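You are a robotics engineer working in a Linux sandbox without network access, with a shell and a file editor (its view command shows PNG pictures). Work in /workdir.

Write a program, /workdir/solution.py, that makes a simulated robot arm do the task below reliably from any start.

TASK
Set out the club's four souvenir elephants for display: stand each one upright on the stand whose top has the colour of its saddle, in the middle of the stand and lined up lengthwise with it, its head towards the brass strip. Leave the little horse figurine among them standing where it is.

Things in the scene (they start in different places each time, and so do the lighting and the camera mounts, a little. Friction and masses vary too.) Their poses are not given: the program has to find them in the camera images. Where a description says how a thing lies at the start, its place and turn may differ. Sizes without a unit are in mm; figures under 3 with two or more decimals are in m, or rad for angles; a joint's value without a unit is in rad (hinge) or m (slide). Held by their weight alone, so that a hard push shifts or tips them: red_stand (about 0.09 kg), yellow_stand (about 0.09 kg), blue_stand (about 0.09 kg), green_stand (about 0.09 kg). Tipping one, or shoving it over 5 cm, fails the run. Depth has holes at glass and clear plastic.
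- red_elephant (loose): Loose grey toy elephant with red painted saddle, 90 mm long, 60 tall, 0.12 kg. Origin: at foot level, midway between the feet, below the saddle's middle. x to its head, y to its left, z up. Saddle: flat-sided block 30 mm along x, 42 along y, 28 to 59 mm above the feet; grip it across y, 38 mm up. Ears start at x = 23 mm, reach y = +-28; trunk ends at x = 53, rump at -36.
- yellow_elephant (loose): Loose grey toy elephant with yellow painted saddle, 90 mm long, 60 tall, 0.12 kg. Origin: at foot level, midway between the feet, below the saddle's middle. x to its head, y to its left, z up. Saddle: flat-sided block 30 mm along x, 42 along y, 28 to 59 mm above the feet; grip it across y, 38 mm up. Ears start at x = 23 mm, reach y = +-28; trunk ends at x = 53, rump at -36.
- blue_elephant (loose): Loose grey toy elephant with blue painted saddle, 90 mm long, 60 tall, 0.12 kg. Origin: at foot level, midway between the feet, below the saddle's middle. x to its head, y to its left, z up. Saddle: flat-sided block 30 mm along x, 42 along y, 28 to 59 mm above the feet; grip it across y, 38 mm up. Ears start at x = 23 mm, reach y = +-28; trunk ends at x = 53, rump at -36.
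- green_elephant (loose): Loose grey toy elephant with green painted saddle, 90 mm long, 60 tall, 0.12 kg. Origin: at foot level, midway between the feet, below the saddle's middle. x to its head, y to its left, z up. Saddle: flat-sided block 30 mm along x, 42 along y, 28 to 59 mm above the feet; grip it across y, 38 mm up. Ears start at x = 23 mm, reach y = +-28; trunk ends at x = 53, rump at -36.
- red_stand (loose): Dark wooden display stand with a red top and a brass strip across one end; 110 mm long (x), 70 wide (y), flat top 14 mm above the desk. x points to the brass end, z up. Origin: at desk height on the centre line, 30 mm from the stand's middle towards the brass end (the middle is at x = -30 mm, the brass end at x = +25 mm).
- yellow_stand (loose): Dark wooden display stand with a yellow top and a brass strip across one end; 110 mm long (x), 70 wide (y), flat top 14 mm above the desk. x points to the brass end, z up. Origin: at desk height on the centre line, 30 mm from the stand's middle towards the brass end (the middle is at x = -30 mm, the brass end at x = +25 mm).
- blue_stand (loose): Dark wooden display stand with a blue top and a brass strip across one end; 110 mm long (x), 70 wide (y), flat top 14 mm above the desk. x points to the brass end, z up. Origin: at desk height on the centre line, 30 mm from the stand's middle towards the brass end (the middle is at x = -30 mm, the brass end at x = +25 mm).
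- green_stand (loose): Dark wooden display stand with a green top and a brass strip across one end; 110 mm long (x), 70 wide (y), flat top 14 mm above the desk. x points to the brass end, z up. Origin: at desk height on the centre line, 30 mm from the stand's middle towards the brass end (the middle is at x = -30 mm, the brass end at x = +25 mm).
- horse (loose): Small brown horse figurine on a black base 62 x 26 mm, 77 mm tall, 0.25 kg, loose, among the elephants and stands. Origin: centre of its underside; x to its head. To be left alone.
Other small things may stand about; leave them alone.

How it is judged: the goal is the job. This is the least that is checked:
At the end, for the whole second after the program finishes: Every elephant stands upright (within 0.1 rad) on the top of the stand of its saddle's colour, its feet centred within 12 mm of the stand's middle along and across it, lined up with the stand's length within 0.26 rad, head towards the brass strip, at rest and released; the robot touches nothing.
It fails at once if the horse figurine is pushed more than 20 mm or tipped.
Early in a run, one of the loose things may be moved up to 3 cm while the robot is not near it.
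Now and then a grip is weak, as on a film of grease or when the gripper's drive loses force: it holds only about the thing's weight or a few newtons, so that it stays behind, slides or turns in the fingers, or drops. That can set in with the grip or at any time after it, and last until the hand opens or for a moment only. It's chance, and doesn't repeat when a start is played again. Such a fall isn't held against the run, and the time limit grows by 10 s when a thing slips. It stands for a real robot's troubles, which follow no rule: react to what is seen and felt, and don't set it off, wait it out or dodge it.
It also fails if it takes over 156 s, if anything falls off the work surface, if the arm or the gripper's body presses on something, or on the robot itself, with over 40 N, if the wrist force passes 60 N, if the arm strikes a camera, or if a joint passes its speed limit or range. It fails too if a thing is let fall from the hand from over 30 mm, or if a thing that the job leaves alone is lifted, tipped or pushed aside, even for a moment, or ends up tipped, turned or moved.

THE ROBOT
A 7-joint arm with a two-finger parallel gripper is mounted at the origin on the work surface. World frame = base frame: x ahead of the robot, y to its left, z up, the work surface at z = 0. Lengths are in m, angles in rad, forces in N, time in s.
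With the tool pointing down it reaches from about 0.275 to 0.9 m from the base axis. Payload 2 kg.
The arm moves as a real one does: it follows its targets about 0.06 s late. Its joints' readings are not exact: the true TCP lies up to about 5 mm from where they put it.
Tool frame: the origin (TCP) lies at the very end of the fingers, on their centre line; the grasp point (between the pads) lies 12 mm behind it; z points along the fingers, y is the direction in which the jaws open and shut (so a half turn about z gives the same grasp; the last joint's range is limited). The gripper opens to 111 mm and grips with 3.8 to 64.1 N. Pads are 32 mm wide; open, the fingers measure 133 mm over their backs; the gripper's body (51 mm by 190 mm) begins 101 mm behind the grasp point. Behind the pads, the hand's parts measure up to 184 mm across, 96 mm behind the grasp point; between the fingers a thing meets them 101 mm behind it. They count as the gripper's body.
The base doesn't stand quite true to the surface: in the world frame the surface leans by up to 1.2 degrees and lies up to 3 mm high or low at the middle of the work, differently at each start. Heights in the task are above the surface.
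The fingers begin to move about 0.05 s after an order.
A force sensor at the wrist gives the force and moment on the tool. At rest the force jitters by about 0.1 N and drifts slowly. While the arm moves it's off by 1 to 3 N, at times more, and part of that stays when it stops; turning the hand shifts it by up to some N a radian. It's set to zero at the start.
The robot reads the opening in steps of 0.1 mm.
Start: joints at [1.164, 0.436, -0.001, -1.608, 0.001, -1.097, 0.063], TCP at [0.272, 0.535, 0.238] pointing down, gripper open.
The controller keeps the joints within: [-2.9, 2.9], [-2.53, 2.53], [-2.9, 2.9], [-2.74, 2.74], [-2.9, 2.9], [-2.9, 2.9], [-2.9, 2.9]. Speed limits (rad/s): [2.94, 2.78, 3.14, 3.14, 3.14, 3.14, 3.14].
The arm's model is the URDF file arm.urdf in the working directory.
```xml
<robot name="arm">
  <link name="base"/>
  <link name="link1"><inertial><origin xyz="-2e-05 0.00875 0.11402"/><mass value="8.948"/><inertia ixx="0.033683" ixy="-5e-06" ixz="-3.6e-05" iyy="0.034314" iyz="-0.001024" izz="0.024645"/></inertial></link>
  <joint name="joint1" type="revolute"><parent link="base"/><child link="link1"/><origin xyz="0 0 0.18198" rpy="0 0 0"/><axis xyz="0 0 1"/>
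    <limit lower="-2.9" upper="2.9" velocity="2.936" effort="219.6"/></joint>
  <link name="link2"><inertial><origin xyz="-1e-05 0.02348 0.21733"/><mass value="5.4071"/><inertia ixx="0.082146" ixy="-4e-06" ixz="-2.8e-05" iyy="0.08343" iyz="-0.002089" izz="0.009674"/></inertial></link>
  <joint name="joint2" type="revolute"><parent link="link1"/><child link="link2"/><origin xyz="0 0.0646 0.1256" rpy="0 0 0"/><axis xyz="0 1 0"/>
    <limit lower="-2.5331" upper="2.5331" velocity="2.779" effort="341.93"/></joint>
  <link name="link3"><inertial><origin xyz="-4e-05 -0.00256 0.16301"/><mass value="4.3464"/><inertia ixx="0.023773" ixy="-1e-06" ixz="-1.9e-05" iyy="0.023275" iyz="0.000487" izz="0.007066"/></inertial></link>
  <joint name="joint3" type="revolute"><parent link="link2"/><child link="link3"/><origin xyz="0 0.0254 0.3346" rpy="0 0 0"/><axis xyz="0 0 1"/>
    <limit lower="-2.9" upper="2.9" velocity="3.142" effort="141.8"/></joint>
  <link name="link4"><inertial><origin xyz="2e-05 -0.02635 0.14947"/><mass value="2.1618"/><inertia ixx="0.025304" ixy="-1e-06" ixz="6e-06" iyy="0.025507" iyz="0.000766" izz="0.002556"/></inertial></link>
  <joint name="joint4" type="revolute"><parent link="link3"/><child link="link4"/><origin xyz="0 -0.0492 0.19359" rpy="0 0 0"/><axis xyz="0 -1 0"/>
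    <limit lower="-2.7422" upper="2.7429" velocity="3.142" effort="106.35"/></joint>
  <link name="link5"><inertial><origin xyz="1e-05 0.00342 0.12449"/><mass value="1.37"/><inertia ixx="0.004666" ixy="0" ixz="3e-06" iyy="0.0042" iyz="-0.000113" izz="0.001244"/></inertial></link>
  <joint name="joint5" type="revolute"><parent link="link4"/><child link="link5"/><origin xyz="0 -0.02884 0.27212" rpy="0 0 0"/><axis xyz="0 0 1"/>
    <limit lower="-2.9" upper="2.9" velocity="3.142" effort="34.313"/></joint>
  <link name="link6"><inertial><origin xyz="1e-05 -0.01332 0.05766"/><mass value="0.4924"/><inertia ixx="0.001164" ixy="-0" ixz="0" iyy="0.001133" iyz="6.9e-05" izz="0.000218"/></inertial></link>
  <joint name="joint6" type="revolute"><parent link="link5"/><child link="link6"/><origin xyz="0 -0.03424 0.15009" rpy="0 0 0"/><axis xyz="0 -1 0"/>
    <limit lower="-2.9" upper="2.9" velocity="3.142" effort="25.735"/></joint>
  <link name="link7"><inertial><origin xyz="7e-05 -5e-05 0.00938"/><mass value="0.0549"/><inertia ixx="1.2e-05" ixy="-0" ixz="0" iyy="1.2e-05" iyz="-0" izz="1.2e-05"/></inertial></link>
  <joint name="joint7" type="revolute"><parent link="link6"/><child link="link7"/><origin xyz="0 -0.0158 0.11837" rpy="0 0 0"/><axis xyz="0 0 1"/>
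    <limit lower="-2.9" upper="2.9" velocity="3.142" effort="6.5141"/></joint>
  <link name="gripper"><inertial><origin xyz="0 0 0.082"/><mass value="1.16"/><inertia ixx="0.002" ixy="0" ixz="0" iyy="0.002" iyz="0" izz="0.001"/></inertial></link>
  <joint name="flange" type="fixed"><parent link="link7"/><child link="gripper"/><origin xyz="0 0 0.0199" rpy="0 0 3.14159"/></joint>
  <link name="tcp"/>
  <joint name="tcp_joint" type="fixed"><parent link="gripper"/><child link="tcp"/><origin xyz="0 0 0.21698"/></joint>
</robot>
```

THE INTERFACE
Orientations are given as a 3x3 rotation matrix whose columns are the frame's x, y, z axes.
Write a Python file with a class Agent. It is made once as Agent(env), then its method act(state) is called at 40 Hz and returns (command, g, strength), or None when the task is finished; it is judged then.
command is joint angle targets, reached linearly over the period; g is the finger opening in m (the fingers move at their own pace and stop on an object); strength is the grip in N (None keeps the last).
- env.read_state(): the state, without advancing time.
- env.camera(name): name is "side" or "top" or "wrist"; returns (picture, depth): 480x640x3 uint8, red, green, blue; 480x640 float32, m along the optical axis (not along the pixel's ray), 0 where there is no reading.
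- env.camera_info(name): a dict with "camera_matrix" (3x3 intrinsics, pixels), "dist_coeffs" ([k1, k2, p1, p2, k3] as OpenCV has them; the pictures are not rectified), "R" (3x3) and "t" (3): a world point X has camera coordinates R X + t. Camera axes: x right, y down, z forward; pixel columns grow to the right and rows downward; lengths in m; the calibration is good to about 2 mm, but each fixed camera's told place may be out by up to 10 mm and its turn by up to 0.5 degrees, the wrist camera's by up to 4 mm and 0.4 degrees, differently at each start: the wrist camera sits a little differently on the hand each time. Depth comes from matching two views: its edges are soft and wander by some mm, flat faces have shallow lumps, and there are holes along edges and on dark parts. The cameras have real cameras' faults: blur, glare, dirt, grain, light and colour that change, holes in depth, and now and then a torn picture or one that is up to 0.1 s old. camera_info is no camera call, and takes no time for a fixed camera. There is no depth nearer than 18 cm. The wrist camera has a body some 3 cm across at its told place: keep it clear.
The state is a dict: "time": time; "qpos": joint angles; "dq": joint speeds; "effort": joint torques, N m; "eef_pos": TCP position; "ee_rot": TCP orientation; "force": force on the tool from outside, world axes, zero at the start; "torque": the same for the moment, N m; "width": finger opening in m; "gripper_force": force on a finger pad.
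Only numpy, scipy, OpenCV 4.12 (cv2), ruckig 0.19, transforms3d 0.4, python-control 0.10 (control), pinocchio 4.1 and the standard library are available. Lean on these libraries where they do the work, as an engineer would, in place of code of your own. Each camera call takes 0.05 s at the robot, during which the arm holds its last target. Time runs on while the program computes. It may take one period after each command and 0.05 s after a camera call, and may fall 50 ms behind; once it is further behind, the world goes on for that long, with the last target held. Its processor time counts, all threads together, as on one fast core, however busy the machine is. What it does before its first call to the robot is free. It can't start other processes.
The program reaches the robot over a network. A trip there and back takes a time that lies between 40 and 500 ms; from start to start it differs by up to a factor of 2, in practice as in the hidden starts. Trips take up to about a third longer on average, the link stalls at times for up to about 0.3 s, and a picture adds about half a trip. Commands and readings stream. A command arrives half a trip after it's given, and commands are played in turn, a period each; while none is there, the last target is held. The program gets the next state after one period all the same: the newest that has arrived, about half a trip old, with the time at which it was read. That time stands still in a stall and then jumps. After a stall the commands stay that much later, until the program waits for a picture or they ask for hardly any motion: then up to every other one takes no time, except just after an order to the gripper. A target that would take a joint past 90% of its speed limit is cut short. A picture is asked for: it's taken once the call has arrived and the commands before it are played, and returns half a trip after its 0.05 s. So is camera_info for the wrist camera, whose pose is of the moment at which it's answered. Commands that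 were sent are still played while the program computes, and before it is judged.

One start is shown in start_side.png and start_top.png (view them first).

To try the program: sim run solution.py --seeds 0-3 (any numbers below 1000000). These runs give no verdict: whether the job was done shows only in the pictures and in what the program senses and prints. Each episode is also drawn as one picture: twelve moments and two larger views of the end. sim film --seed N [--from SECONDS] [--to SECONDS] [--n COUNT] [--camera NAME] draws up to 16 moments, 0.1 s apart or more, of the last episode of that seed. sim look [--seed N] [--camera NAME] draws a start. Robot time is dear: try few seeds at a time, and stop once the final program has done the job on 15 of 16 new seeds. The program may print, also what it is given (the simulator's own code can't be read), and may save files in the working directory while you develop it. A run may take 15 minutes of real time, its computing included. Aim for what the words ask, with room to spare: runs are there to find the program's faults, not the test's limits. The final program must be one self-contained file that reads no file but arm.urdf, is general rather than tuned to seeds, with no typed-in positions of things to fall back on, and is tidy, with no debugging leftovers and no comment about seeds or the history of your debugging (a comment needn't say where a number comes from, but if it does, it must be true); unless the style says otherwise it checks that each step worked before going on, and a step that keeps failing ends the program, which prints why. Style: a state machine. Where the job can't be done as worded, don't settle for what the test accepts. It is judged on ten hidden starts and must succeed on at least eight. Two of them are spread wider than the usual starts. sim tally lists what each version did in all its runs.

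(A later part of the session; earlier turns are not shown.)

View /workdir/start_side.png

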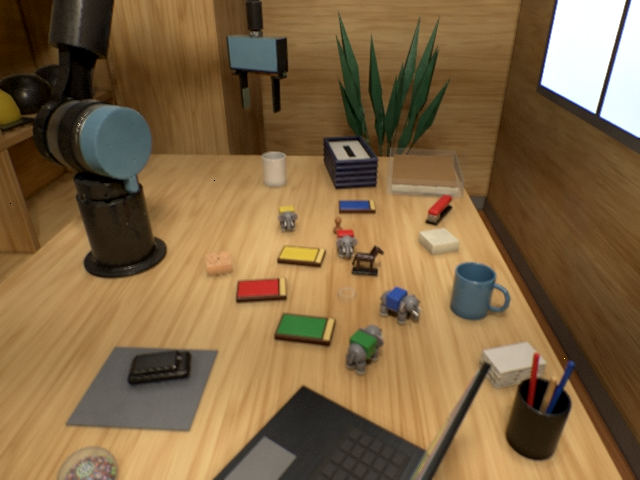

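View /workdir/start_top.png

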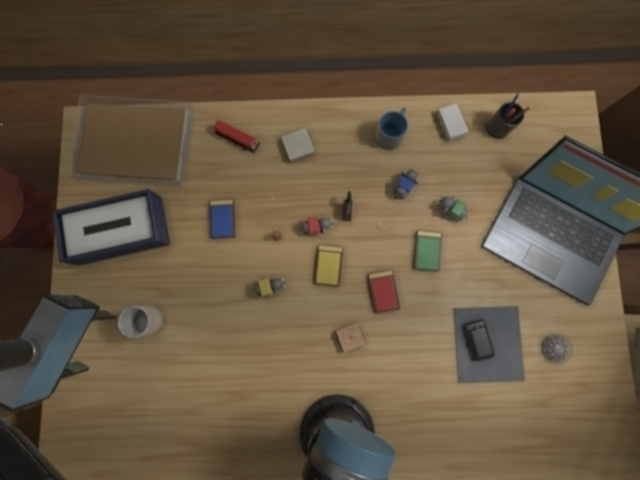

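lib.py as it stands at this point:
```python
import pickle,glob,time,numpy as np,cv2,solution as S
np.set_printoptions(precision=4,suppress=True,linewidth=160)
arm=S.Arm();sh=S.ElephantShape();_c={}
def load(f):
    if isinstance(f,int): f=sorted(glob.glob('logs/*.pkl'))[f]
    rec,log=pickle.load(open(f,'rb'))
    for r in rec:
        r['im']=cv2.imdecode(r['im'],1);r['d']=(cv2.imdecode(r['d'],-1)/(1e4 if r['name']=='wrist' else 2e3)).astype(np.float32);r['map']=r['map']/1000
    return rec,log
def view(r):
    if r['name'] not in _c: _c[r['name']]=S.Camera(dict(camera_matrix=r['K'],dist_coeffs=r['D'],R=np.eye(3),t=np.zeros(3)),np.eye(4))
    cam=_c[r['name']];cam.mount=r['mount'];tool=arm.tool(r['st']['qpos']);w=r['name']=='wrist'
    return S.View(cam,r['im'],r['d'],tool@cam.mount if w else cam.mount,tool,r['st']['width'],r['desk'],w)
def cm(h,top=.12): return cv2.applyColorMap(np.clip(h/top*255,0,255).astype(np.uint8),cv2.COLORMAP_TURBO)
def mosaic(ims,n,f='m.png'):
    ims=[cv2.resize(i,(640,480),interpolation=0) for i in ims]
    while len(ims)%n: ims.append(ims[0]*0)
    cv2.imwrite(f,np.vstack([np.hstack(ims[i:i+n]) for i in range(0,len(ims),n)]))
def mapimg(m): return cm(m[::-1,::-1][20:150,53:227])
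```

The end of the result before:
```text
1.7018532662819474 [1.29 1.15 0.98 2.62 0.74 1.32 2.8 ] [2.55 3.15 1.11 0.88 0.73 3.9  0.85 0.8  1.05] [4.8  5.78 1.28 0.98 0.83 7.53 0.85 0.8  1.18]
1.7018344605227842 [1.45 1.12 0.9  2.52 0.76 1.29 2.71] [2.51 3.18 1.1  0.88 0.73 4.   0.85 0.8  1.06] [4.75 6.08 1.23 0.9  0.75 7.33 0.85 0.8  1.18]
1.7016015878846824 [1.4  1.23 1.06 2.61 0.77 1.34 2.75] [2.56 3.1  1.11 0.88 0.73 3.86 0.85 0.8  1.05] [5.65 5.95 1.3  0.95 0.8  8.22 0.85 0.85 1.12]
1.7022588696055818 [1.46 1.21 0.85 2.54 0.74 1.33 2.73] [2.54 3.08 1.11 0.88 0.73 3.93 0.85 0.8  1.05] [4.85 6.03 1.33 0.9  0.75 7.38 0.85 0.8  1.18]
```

```bash
cd /workdir; python - <<'EOF'
from lib import *
rng=np.random.default_rng(0)
for k in range(3):
  rec,log=load(k)
  for r in rec:
    if r['now']=='align' and abs(r['target'][2,3]-.014)<1e-6 and r['st']['width']>.03:
        v=view(r);t=r['target'];o=[]
        for i in range(7):
            a=rng.uniform(0,6.28);d=0 if i==0 else rng.uniform(.01,.03)
            s=S.fit_stand(v,t@S.make_pose((d*np.cos(a),d*np.sin(a),0)))
            o.append('None' if s is None else '%4.1f/%.2f'%(S.difference(s,t)[0]*1e3,S.difference(s,t)[1]))
        print(r['colour'],o)
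EOF
cat > tail_topple.py <<'EOF'

_Dev=Agent; _lg=length_grips; _RA=RELEASE_ATTITUDES; BAN=[False]
def length_grips(e):
    if not BAN[0]: yield from _lg(e)
class Agent(_Dev):
    laid=0
    def take(s):
        global RELEASE_ATTITUDES
        RELEASE_ATTITUDES=_RA; BAN[0]=False
        if s.laid<1:
            e=s.elephants[s.colour]; pts=s.map.points(s.map.heights>0); pts=pts[(np.abs(to_local(e,pts)[:,:2]-(.008,0))-(.055,.036)).max(1)>0]
            c=[]
            for sg in(1,-1):
                for t in (1,-1):
                    tool=make_pose(to_parent(e,LENGTH_GRIP_POINT),(0,0,heading(e)))@make_pose(turn=(sg*.75,0,0))@make_pose(turn=(0,0,t*np.pi/2))@POINT_DOWN@make_pose((0,0,.006))
                    cl=hand_clearance(tool,.107,.092,pts)
                    if cl>.004 and s.can_reach([s.before(tool),tool]): c.append((cl,sg,tool))
            if c:
                cl,sg,tool=max(c,key=lambda x:x[0]); s.grip=Grip(tool,.082,.107,cl,0); s.laid+=1; print('LAYING',cl,sg); RELEASE_ATTITUDES=[(-sg*1.3,0)]; BAN[0]=True
        return (yield from super().take())
    def look(s,name):
        v=yield from super().look(name)
        if name=='top' and s.now=='survey' and os.getpid()%2: v.painted['red']&=False
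        return v
EOF
cat solution.py devtail.py tail_topple.py > dev.py; rm logs/*; sim run dev.py --seeds 9-10
```

```text
blue [' 0.0/0.00', ' 0.5/0.00', ' 0.3/0.00', ' 0.4/0.00', ' 0.4/0.00', ' 0.4/0.00', ' 0.4/0.00']
yellow [' 0.0/0.00', ' 0.2/0.00', ' 0.2/0.00', ' 0.3/0.00', ' 0.2/0.00', ' 0.2/0.00', ' 0.2/0.00']
red [' 0.0/0.00', ' 0.0/0.00', ' 0.1/0.00', ' 0.1/0.00', ' 0.1/0.00', ' 0.1/0.00', ' 0.2/0.00']
green [' 0.0/0.00', ' 0.6/0.00', ' 0.6/0.01', ' 0.6/0.01', ' 0.6/0.01', ' 0.6/0.00', ' 0.6/0.01']
yellow [' 0.0/0.00', ' 0.4/0.01', ' 0.4/0.01', ' 0.6/0.01', ' 0.4/0.01', ' 0.5/0.01', ' 0.6/0.01']
blue [' 0.0/0.00', ' 0.8/0.02', ' 0.8/0.02', ' 0.6/0.01', ' 0.8/0.02', ' 0.9/0.02', ' 0.7/0.02']
red [' 0.0/0.00', ' 0.5/0.00', ' 0.4/0.01', ' 0.4/0.00', ' 0.4/0.00', ' 0.4/0.00', ' 0.4/0.00']
blue [' 0.0/0.00', ' 0.3/0.00', ' 0.3/0.00', ' 0.4/0.01', ' 0.4/0.00', ' 0.3/0.00', ' 0.3/0.00']
yellow [' 0.0/0.00', ' 0.7/0.01', ' 0.7/0.01', ' 0.7/0.01', ' 0.8/0.00', ' 0.7/0.01', ' 0.9/0.00']
red [' 0.0/0.00', ' 0.5/0.00', ' 0.6/0.00', ' 0.6/0.00', ' 0.4/0.00', ' 0.6/0.00', ' 0.4/0.00']
seed 9: ran (76.24 s, 2.33 s of it while the program computed)
  peaks (forces smoothed over 0.04 s; joint_speed as a share of its limit): {'wrist_N': 19.56, 'joint_speed': 0.5}
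  printed:
          0.0 survey 1.2s [-0.22, 0.59, 0.62, 0.6, 0.47, -0.16, -0.13, 0.0] {'red': ([0.348, 0.362], 0.82, [0.647, 0.076], 0.09), 'yellow': ([0.457, -0.3], 1.55, [0.633, -0.277], 0.22), 'green': ([0.526, 0.098], 0.73, [0.426, -0.054], 0.05), 'blue': ([0.685, -0.091], 1.22, [0.548, 0.35], -0.02)}[ 0.0759 -0.0128 -0.1958]
          1.2 choose 0.3s  
          1.5 find_stand 3.4s  
          4.9 find_elephant 2.1s [0.84, 0.84] clear 0.0068 cost 0.0 open 0.066 e [ 0.5189  0.0972 -0.    ] [0. 0. 1.]
    LAYING 0.013684115439531432 1
          7.0 take 6.0s [0.78] held [-0.0198 -0.0127  0.0151] pitch -0.013 w 0.0815
         13.0 check_hold 1.2s [0.72] held [-0.0208 -0.0125  0.0144] pitch -0.014 w 0.0815
         14.1 put_aside 0.0s  
         14.2 carry 2.4s  zmax 0.071 q [ 0.69  0.61 -0.12 -2.2  -1.03 -0.51 -0.77]
         16.6 align 0.6s [0.84] held [-0.0207 -0.0125  0.0142] pitch -0.014 w 0.0815
         17.2 set_down 3.6s  err [ 0.001  -0.0007 -0.002 ] F [-4.3  3.4 18. ] desk [-0.8, 0.7, -0.8, -1.3, -1.3, -1.5, -3.2]
         20.8 let_go 1.2s  
      24.4 s  green elephant leans by 1.57 rad
         22.1 find_elephant 2.4s [-0.14, -0.14, 0.81] clear 0.0080 cost 20.0 open 0.083 e [0.512  0.095  0.0232] [ 0.1677 -0.9858  0.0012]
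      28.6 s  green: poor grip (59 mm, 9 N)
         24.4 take 4.2s [0.83] 
         28.6 let_go 1.2s  
      31.4 s  green elephant leans by 1.57 rad
         29.8 find_elephant 1.6s [-0.14, -0.09, 0.83] clear 0.0108 cost 12.0 open 0.108 e [0.5143 0.0943 0.0231] [ 0.1725 -0.985   0.0021]
      34.7 s  green elephant is not quite where it was seen
         31.4 take 3.3s [0.87] 
      37.9 s  green elephant leans by 1.56 rad
         34.7 find_elephant 3.1s [-0.14, -0.14, 0.82] clear 0.0108 cost 12.0 open 0.108 e [0.514  0.0941 0.023 ] [ 0.167  -0.9859  0.0078]
      41.2 s  green elephant is not quite where it was seen
         37.9 take 3.3s [0.88] 
      43.9 s  green elephant leans by 1.57 rad
         41.2 find_elephant 2.7s [-0.13, -0.19, 0.81] clear 0.0108 cost 12.0 open 0.108 e [0.5144 0.0942 0.0231] [ 0.1707 -0.9853  0.003 ]
      47.2 s  green elephant is not quite where it was seen
         43.9 take 3.3s [0.87] 
      49.9 s  green elephant leans by 1.57 rad
         47.2 find_elephant 2.8s [-0.15, -0.13, 0.81] clear 0.0109 cost 12.0 open 0.108 e [0.5147 0.0943 0.0233] [ 0.168  -0.9858 -0.0003]
      53.3 s  green elephant is not quite where it was seen
         49.9 take 3.4s [0.86] 
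      56.0 s  green elephant leans by 1.57 rad
         53.3 find_elephant 2.7s [-0.18, -0.16, 0.81] clear 0.0109 cost 12.0 open 0.108 e [0.515  0.0943 0.0231] [ 0.1689 -0.9856  0.0058]
      59.6 s  green elephant is not quite where it was seen
         56.0 take 3.6s [0.86] 
      62.4 s  green elephant leans by 1.57 rad
         59.6 find_elephant 2.8s [-0.17, -0.13, 0.79] clear 0.0109 cost 12.0 open 0.108 e [0.5148 0.0944 0.0232] [ 0.1704 -0.9854  0.002 ]
      65.7 s  green elephant is not quite where it was seen
         62.4 take 3.3s [0.86] 
      68.5 s  green elephant leans by 1.56 rad
         65.7 find_elephant 2.8s [-0.14, -0.12, 0.81] clear 0.0108 cost 12.0 open 0.108 e [0.5141 0.0944 0.023 ] [ 0.1691 -0.9856  0.0069]
      71.9 s  green elephant is not quite where it was seen
         68.5 take 3.3s [0.87] 
      74.6 s  green elephant leans by 1.57 rad
         71.9 find_elephant 2.8s [-0.13, -0.13, 0.81] clear 0.0109 cost 12.0 open 0.108 e [0.5148 0.0943 0.0233] [ 0.1684 -0.9857 -0.0005]
    Stopped: green: the elephant cannot be gripped and placed.
    log /workdir/logs/1799218277_27108.pkl
seed 10: ran (144.1 s, 1.97 s of it while the program computed)
  peaks (forces smoothed over 0.04 s; joint_speed as a share of its limit): {'wrist_N': 19.21, 'joint_speed': 0.54}
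  printed:
          0.0 survey 8.5s [0.73, 0.64, -0.04, 0.58, 0.77, 0.82] {'red': ([0.529, -0.067], -0.73, [0.642, -0.165], 0.2), 'yellow': ([0.493, 0.063], -1.71, [0.568, 0.176], 0.27), 'green': ([0.452, 0.303], 0.32, [0.53, -0.274], -0.14), 'blue': ([0.591, 0.325], -2.91, [0.384, -0.327], 0.03)}[ 0.0782 -0.0083 -0.1974]
          8.5 choose 0.0s  
          8.6 find_stand 2.0s  
         10.6 find_elephant 4.2s [0.84, 0.84] clear 0.0068 cost 0.0 open 0.066 e [ 0.596   0.3292 -0.0001] [-0.  0.  1.]
    LAYING 0.011744690889359082 -1
         14.8 take 7.3s [0.71] held [ 0.0221 -0.0131  0.013 ] pitch 0.012 w 0.0811
         22.1 check_hold 0.9s [0.54, 0.54] held [ 0.0235 -0.0123  0.0127] pitch 0.013 w 0.0811
         23.0 put_aside 0.0s  
         23.0 carry 1.8s  zmax 0.075 q [ 0.78  0.92 -0.05 -1.39 -0.42 -1.13  2.29]
         24.7 align 0.9s [0.81] held [ 0.0236 -0.0122  0.0127] pitch 0.013 w 0.0811
         25.7 set_down 3.1s  err [ 0.0009 -0.0015  0.0017] F [ 0.1 -0.5 10.4] desk [5.8, 4.7, 1.4, 1.8, 1.8, 1.6, -0.7]
         28.8 let_go 1.2s  
      35.0 s  blue elephant leans by 1.57 rad
         29.9 find_elephant 5.1s [-0.14, -0.12, 0.76] clear 0.0079 cost 20.0 open 0.083 e [0.6276 0.3006 0.0233] [ 0.1675  0.9859 -0.0028]
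         35.0 take 4.5s [0.8] held [ 0.0002 -0.0287 -0.007 ] pitch -0.168 w 0.0586
         39.5 check_hold 0.9s [0.79] held [ 0.0003 -0.0301 -0.0065] pitch -0.159 w 0.0586
         40.4 put_aside 0.0s  
         40.4 carry 0.7s  zmax 0.062 q [ 0.33  0.7   0.31 -1.7  -0.38 -0.66 -2.55]
         41.1 align 0.6s [0.8] held [ 0.0002 -0.0302 -0.0065] pitch -0.158 w 0.0586
         41.7 set_down 2.6s  err [ 0.0007  0.0001 -0.0018] F [-0.5 -1.  10. ] desk [1.4, -0.9, 1.3, 0.9, 0.9, 0.8, 1.2]
         44.2 let_go 1.1s  
      47.2 s  blue elephant leans by 1.57 rad
         45.4 find_elephant 1.8s [-0.17, -0.13, 0.75] clear 0.0109 cost 12.0 open 0.108 e [0.6435 0.2976 0.0233] [ 0.1678  0.9858 -0.0014]
         47.2 take 8.6s [0.68] held [ 0.0181 -0.0104  0.0106] pitch -0.121 w 0.0828
         55.8 check_hold 0.9s [0.8] held [ 0.019  -0.0112  0.0102] pitch -0.124 w 0.0828
         56.7 put_aside 0.0s  
         56.7 carry 3.5s  zmax 0.077 q [-0.24  0.79  0.07 -2.04  1.05 -1.04  0.4 ]
         60.1 align 1.0s [0.55, 0.55] held [ 0.0192 -0.0113  0.0103] pitch -0.123 w 0.0828
         61.1 set_down 3.5s  err [-0.0001  0.0008 -0.0011] F [ 0.6 -3.1 11.5] desk [2.2, 2.4, 2.5, -0.6, -0.6, -0.3, 2.4]
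         64.6 let_go 1.2s  
         65.7 find_elephant 4.0s [0.82, 0.83] clear 0.0068 cost 0.0 open 0.066 e [ 0.4319  0.1894 -0.0001] [-0.  0.  1.]
         69.7 take 4.0s [0.85] held [0.0004 0.     0.0303] pitch -0.001 w 0.0420
         73.7 check_hold 0.9s [0.88] held [ 0.0004 -0.0001  0.0309] pitch 0.005 w 0.0420
         74.6 carry 5.3s  zmax 0.080 q [-0.63  0.52  0.   -1.97  0.01 -0.66 -0.68]
         80.0 align 0.5s [0.89] held [ 0.0004 -0.      0.0309] pitch 0.003 w 0.0420
         80.4 set_down 3.0s  err [ 0.0001 -0.0001 -0.0009] F [-0.9  3.2 19.1] desk [-8.0, -0.7, -2.4, -2.1, -2.1, -2.3, -0.2]
         83.4 let_go 1.1s  
      85.8 s  blue elephant placed: +0.6 mm along, +0.1 mm across, turned -0.00 rad
         84.5 find_elephant 1.4s [0.81, 0.82] 
         85.8 choose 0.1s  
         85.9 find_stand 1.8s  
         87.7 find_elephant 3.2s [0.82, 0.84] clear 0.0068 cost 0.0 open 0.066 e [ 0.4562  0.3072 -0.    ] [0. 0. 1.]
         90.9 take 4.2s [0.83] held [0.0001 0.     0.0299] pitch -0.000 w 0.0419
         95.1 check_hold 0.9s [0.89] held [-0.0007 -0.0001  0.0304] pitch 0.013 w 0.0419
         96.0 carry 5.5s  zmax 0.090 q [-0.42  0.62  0.   -1.78  0.02 -0.75 -0.31]
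        101.5 align 0.8s [0.88] held [-0.0003 -0.0004  0.0305] pitch 0.005 w 0.0419
        102.3 set_down 2.8s  err [ 0.0003 -0.0005  0.0031] F [-2.9  0.2  9.8] desk [-0.1, -1.3, -6.8, -7.5, -7.5, -7.4, -1.9]
        105.1 let_go 1.1s  
     107.6 s  green elephant placed: +0.5 mm along, -0.4 mm across, turned +0.01 rad
        106.2 find_elephant 1.4s [0.83, 0.84] 
        107.6 choose 0.1s  
        107.6 find_stand 1.7s  
        109.4 find_elephant 2.1s [0.83, 0.84] clear 0.0068 cost 0.0 open 0.066 e [ 0.5289 -0.0688 -0.0001] [-0.  0.  1.]
        111.5 take 4.2s [0.83] held [0.0003 0.     0.0301] pitch -0.000 w 0.0420
        115.7 check_hold 1.0s [0.87] held [ 0.     -0.0003  0.0307] pitch 0.004 w 0.0420
        116.7 carry 1.6s  zmax 0.079 q [-0.2   0.71  0.   -1.57  0.02 -0.86 -0.42]
        118.4 align 0.6s [0.89] held [ 0.     -0.0004  0.0306] pitch 0.004 w 0.0420
        119.0 set_down 3.0s  err [ 0.0001 -0.0002 -0.0008] F [-2.2  0.8 15.3] desk [-0.7, -2.2, -1.8, -2.1, -2.1, -2.3, -2.6]
        122.0 let_go 1.1s  
     124.5 s  red elephant placed: +0.6 mm along, -0.5 mm across, turned +0.01 rad
        123.1 find_elephant 1.4s [0.81, 0.82] 
        124.5 choose 0.1s  
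        124.5 find_stand 2.4s  
        126.9 find_elephant 2.5s [0.8, 0.8] clear 0.0068 cost 0.0 open 0.066 e [ 0.5009  0.0639 -0.    ] [-0.  0.  1.]
        129.4 take 4.4s [0.83] held [0.0004 0.     0.0301] pitch 0.000 w 0.0420
        133.8 check_hold 0.9s [0.88] held [0.0004 0.0003 0.0307] pitch 0.002 w 0.0420
        134.7 carry 1.9s  zmax 0.081 q [ 0.36  0.62  0.   -1.75  0.02 -0.77  0.12]
        136.6 align 0.4s [0.89] held [0.0001 0.0002 0.0307] pitch 0.010 w 0.0420
        137.1 set_down 3.0s  err [ 0.0004  0.0002 -0.0009] F [-2.1 -0.4 17.4] desk [3.1, 1.4, 1.9, 2.0, 2.0, 1.7, 1.2]
        140.1 let_go 1.1s  
     142.6 s  yellow elephant placed: +0.6 mm along, +0.8 mm across, turned -0.01 rad
        141.2 find_elephant 1.5s [0.83, 0.84] 
        142.6 choose 0.0s  
     142.6 s  all four elephants stand on their stands
    log /workdir/logs/1799218487_27109.pkl
seed 9 drawn, picture: /workdir/pics/film_12_9.png
seed 10 drawn, picture: /workdir/pics/film_12_10.png
2 run
```

```bash
cd /workdir; python - <<'EOF'
from lib import *
rec,log=load(1)
for st,r,n in log:
    if 102.6<st['time']<104.9 and int(st['time']*40)%2: print(round(st['time'],2),st['eef_pos'],arm.tool(r[0])[2,3].round(4),st['force'].round(1),round(st['width'],4),round(st['gripper_force'],1))
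ims=[]
for r in rec:
    if r['now'] in('align','check_hold') and r['name']=='wrist' and r['st']['width']>.07:
        v=view(r);h=sh.find_held(v,r['colour'],S.relative(v.tool,r['target']) if 0 else [x for x in rec if x['st']['time']>=r['st']['time'] and x['held'] is not None or x is rec[-1]][0]['held'] if 0 else None,0) if 0 else None
        local=S.to_local(v.tool,v.points)
        mask=(v.valid&(v.height>0.02)&(np.abs(local[...,1])<r['st']['width']/2+0.008)&(np.hypot(local[...,0],local[...,2])<0.075))
        im=r['im'][...,::-1].copy();a=im.copy();a[mask]=a[mask]//2+(127,0,127);a[v.painted[r['colour']]&mask]=(0,255,0)
        ims+=[im,a]
mosaic(ims,4)
EOF
```

View /workdir/m.png

```text
102.63 [ 0.5256 -0.2688  0.0717] 0.0746 [-0.3 -0.2 -1.3] 0.0419 16.0
102.67 [ 0.5256 -0.2686  0.0733] 0.0746 [ 0.1  0.1 -1. ] 0.0419 16.0
102.72 [ 0.5259 -0.2686  0.0748] 0.0746 [ 0.1  0.1 -0.9] 0.0419 16.0
102.78 [ 0.5263 -0.2686  0.0757] 0.0746 [ 0.1  0.3 -0.9] 0.042 9.0
102.83 [ 0.5263 -0.2686  0.0758] 0.0746 [-0.1  0.1 -1.4] 0.042 9.0
102.88 [ 0.5263 -0.2687  0.0758] 0.0746 [ 0.1  0.1 -1.2] 0.042 9.0
102.93 [ 0.5262 -0.2688  0.0758] 0.0746 [ 0.1  0.1 -1.2] 0.042 9.0
102.97 [ 0.5261 -0.2689  0.0757] 0.0746 [ 0.2  0.2 -1.1] 0.042 9.0
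103.03 [ 0.526  -0.2688  0.0755] 0.0746 [ 0.   0.  -1.2] 0.042 9.0
103.04 [ 0.526  -0.2688  0.0755] 0.0745 [-0.1  0.2 -1.2] 0.042 9.0
103.09 [ 0.5259 -0.2687  0.0752] 0.0742 [ 0.1  0.1 -1.1] 0.042 9.0
103.12 [ 0.5258 -0.2687  0.0751] 0.0737 [-0.   0.2 -1.2] 0.042 9.0
103.17 [ 0.5257 -0.2687  0.0749] 0.072 [-0.   0.1 -1.1] 0.042 9.0
103.22 [ 0.5257 -0.2687  0.0748] 0.0696 [ 0.   0.1 -1.2] 0.042 9.0
103.28 [ 0.5256 -0.2687  0.0746] 0.0671 [ 0.1  0.3 -1. ] 0.042 9.0
103.33 [ 0.5258 -0.2688  0.0739] 0.0646 [ 0.3  0.1 -0.4] 0.042 9.0
103.38 [ 0.5263 -0.269   0.0726] 0.0621 [ 0.3 -0.3 -0.8] 0.042 9.0
103.42 [ 0.5265 -0.2691  0.0701] 0.0596 [ 0.2 -0.7 -0.8] 0.042 9.0
103.48 [ 0.526  -0.2689  0.0665] 0.0571 [ 0.2 -0.1 -1.3] 0.042 9.0
103.49 [ 0.5259 -0.2689  0.066 ] 0.0558 [ 0.4 -0.1 -1.5] 0.042 9.0
103.58 [ 0.5251 -0.2686  0.0609] 0.0521 [-0.3  0.1 -1.3] 0.042 9.0
103.62 [ 0.525  -0.2685  0.0581] 0.0498 [-0.1  0.1 -1. ] 0.042 9.0
103.72 [ 0.525  -0.2685  0.0536] 0.0476 [-0.3  0.1 -1.3] 0.042 9.0
103.78 [ 0.5252 -0.2687  0.0511] 0.0476 [-0.2 -0.1 -0.8] 0.042 9.0
103.83 [ 0.5251 -0.2687  0.0489] 0.0476 [-0.1  0.2 -1.2] 0.042 9.0
103.88 [ 0.5249 -0.2686  0.0475] 0.0475 [-0.1  0.1 -1.5] 0.042 9.0
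103.92 [ 0.5246 -0.2684  0.0466] 0.0473 [-0.2  0.1 -1.6] 0.042 9.0
103.97 [ 0.5246 -0.2684  0.0465] 0.047 [ 0.2 -0.1 -0.9] 0.042 9.0
104.03 [ 0.5246 -0.2684  0.0465] 0.0465 [ 0.2 -0.2 -1.2] 0.042 9.0
104.08 [ 0.5246 -0.2685  0.0465] 0.0464 [ 0.1 -0.1 -1.3] 0.042 9.0
104.13 [ 0.5248 -0.2685  0.0465] 0.0461 [ 0.1  0.1 -1.2] 0.042 9.0
104.17 [ 0.525  -0.2686  0.0465] 0.0458 [ 0.2 -0.  -1.3] 0.042 9.0
104.23 [ 0.5252 -0.2687  0.0465] 0.0455 [ 0.1 -0.  -1.3] 0.042 9.0
104.28 [ 0.5254 -0.2688  0.0465] 0.0452 [ 0.2 -0.  -0.9] 0.042 9.0
104.33 [ 0.5255 -0.2689  0.0465] 0.0449 [-0.2  0.1  0.6] 0.042 9.0
104.38 [ 0.5255 -0.2688  0.0465] 0.0446 [-0.6  0.4  2. ] 0.042 9.0
104.42 [ 0.5255 -0.2688  0.0464] 0.0443 [-1.1  0.9  3.8] 0.042 9.0
104.47 [ 0.5255 -0.2688  0.0464] 0.0442 [-1.9  1.3  8. ] 0.042 9.0
104.53 [ 0.5254 -0.2688  0.0463] 0.0441 [-3.1  1.1  9.7] 0.042 9.0
104.58 [ 0.5254 -0.2688  0.0461] 0.0441 [-2.4  0.5  9.3] 0.042 9.0
104.62 [ 0.5256 -0.2689  0.0459] 0.0441 [-2.5  0.5  9.3] 0.042 9.0
104.69 [ 0.5255 -0.2689  0.0457] 0.0441 [-2.6  0.4  9.4] 0.042 9.0
104.72 [ 0.5256 -0.2689  0.0456] 0.0441 [-3.   0.4  9.6] 0.042 9.0
104.74 [ 0.5255 -0.2689  0.0456] 0.0441 [-3.1  0.3  9.7] 0.042 9.0
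104.78 [ 0.5255 -0.2689  0.0456] 0.0441 [-2.9  0.3  9.8] 0.042 9.0
104.83 [ 0.5256 -0.2689  0.0456] 0.0441 [-2.9  0.2  9.7] 0.042 9.0
104.89 [ 0.5255 -0.2689  0.0456] 0.0441 [-2.9  0.2  9.6] 0.042 9.0
```

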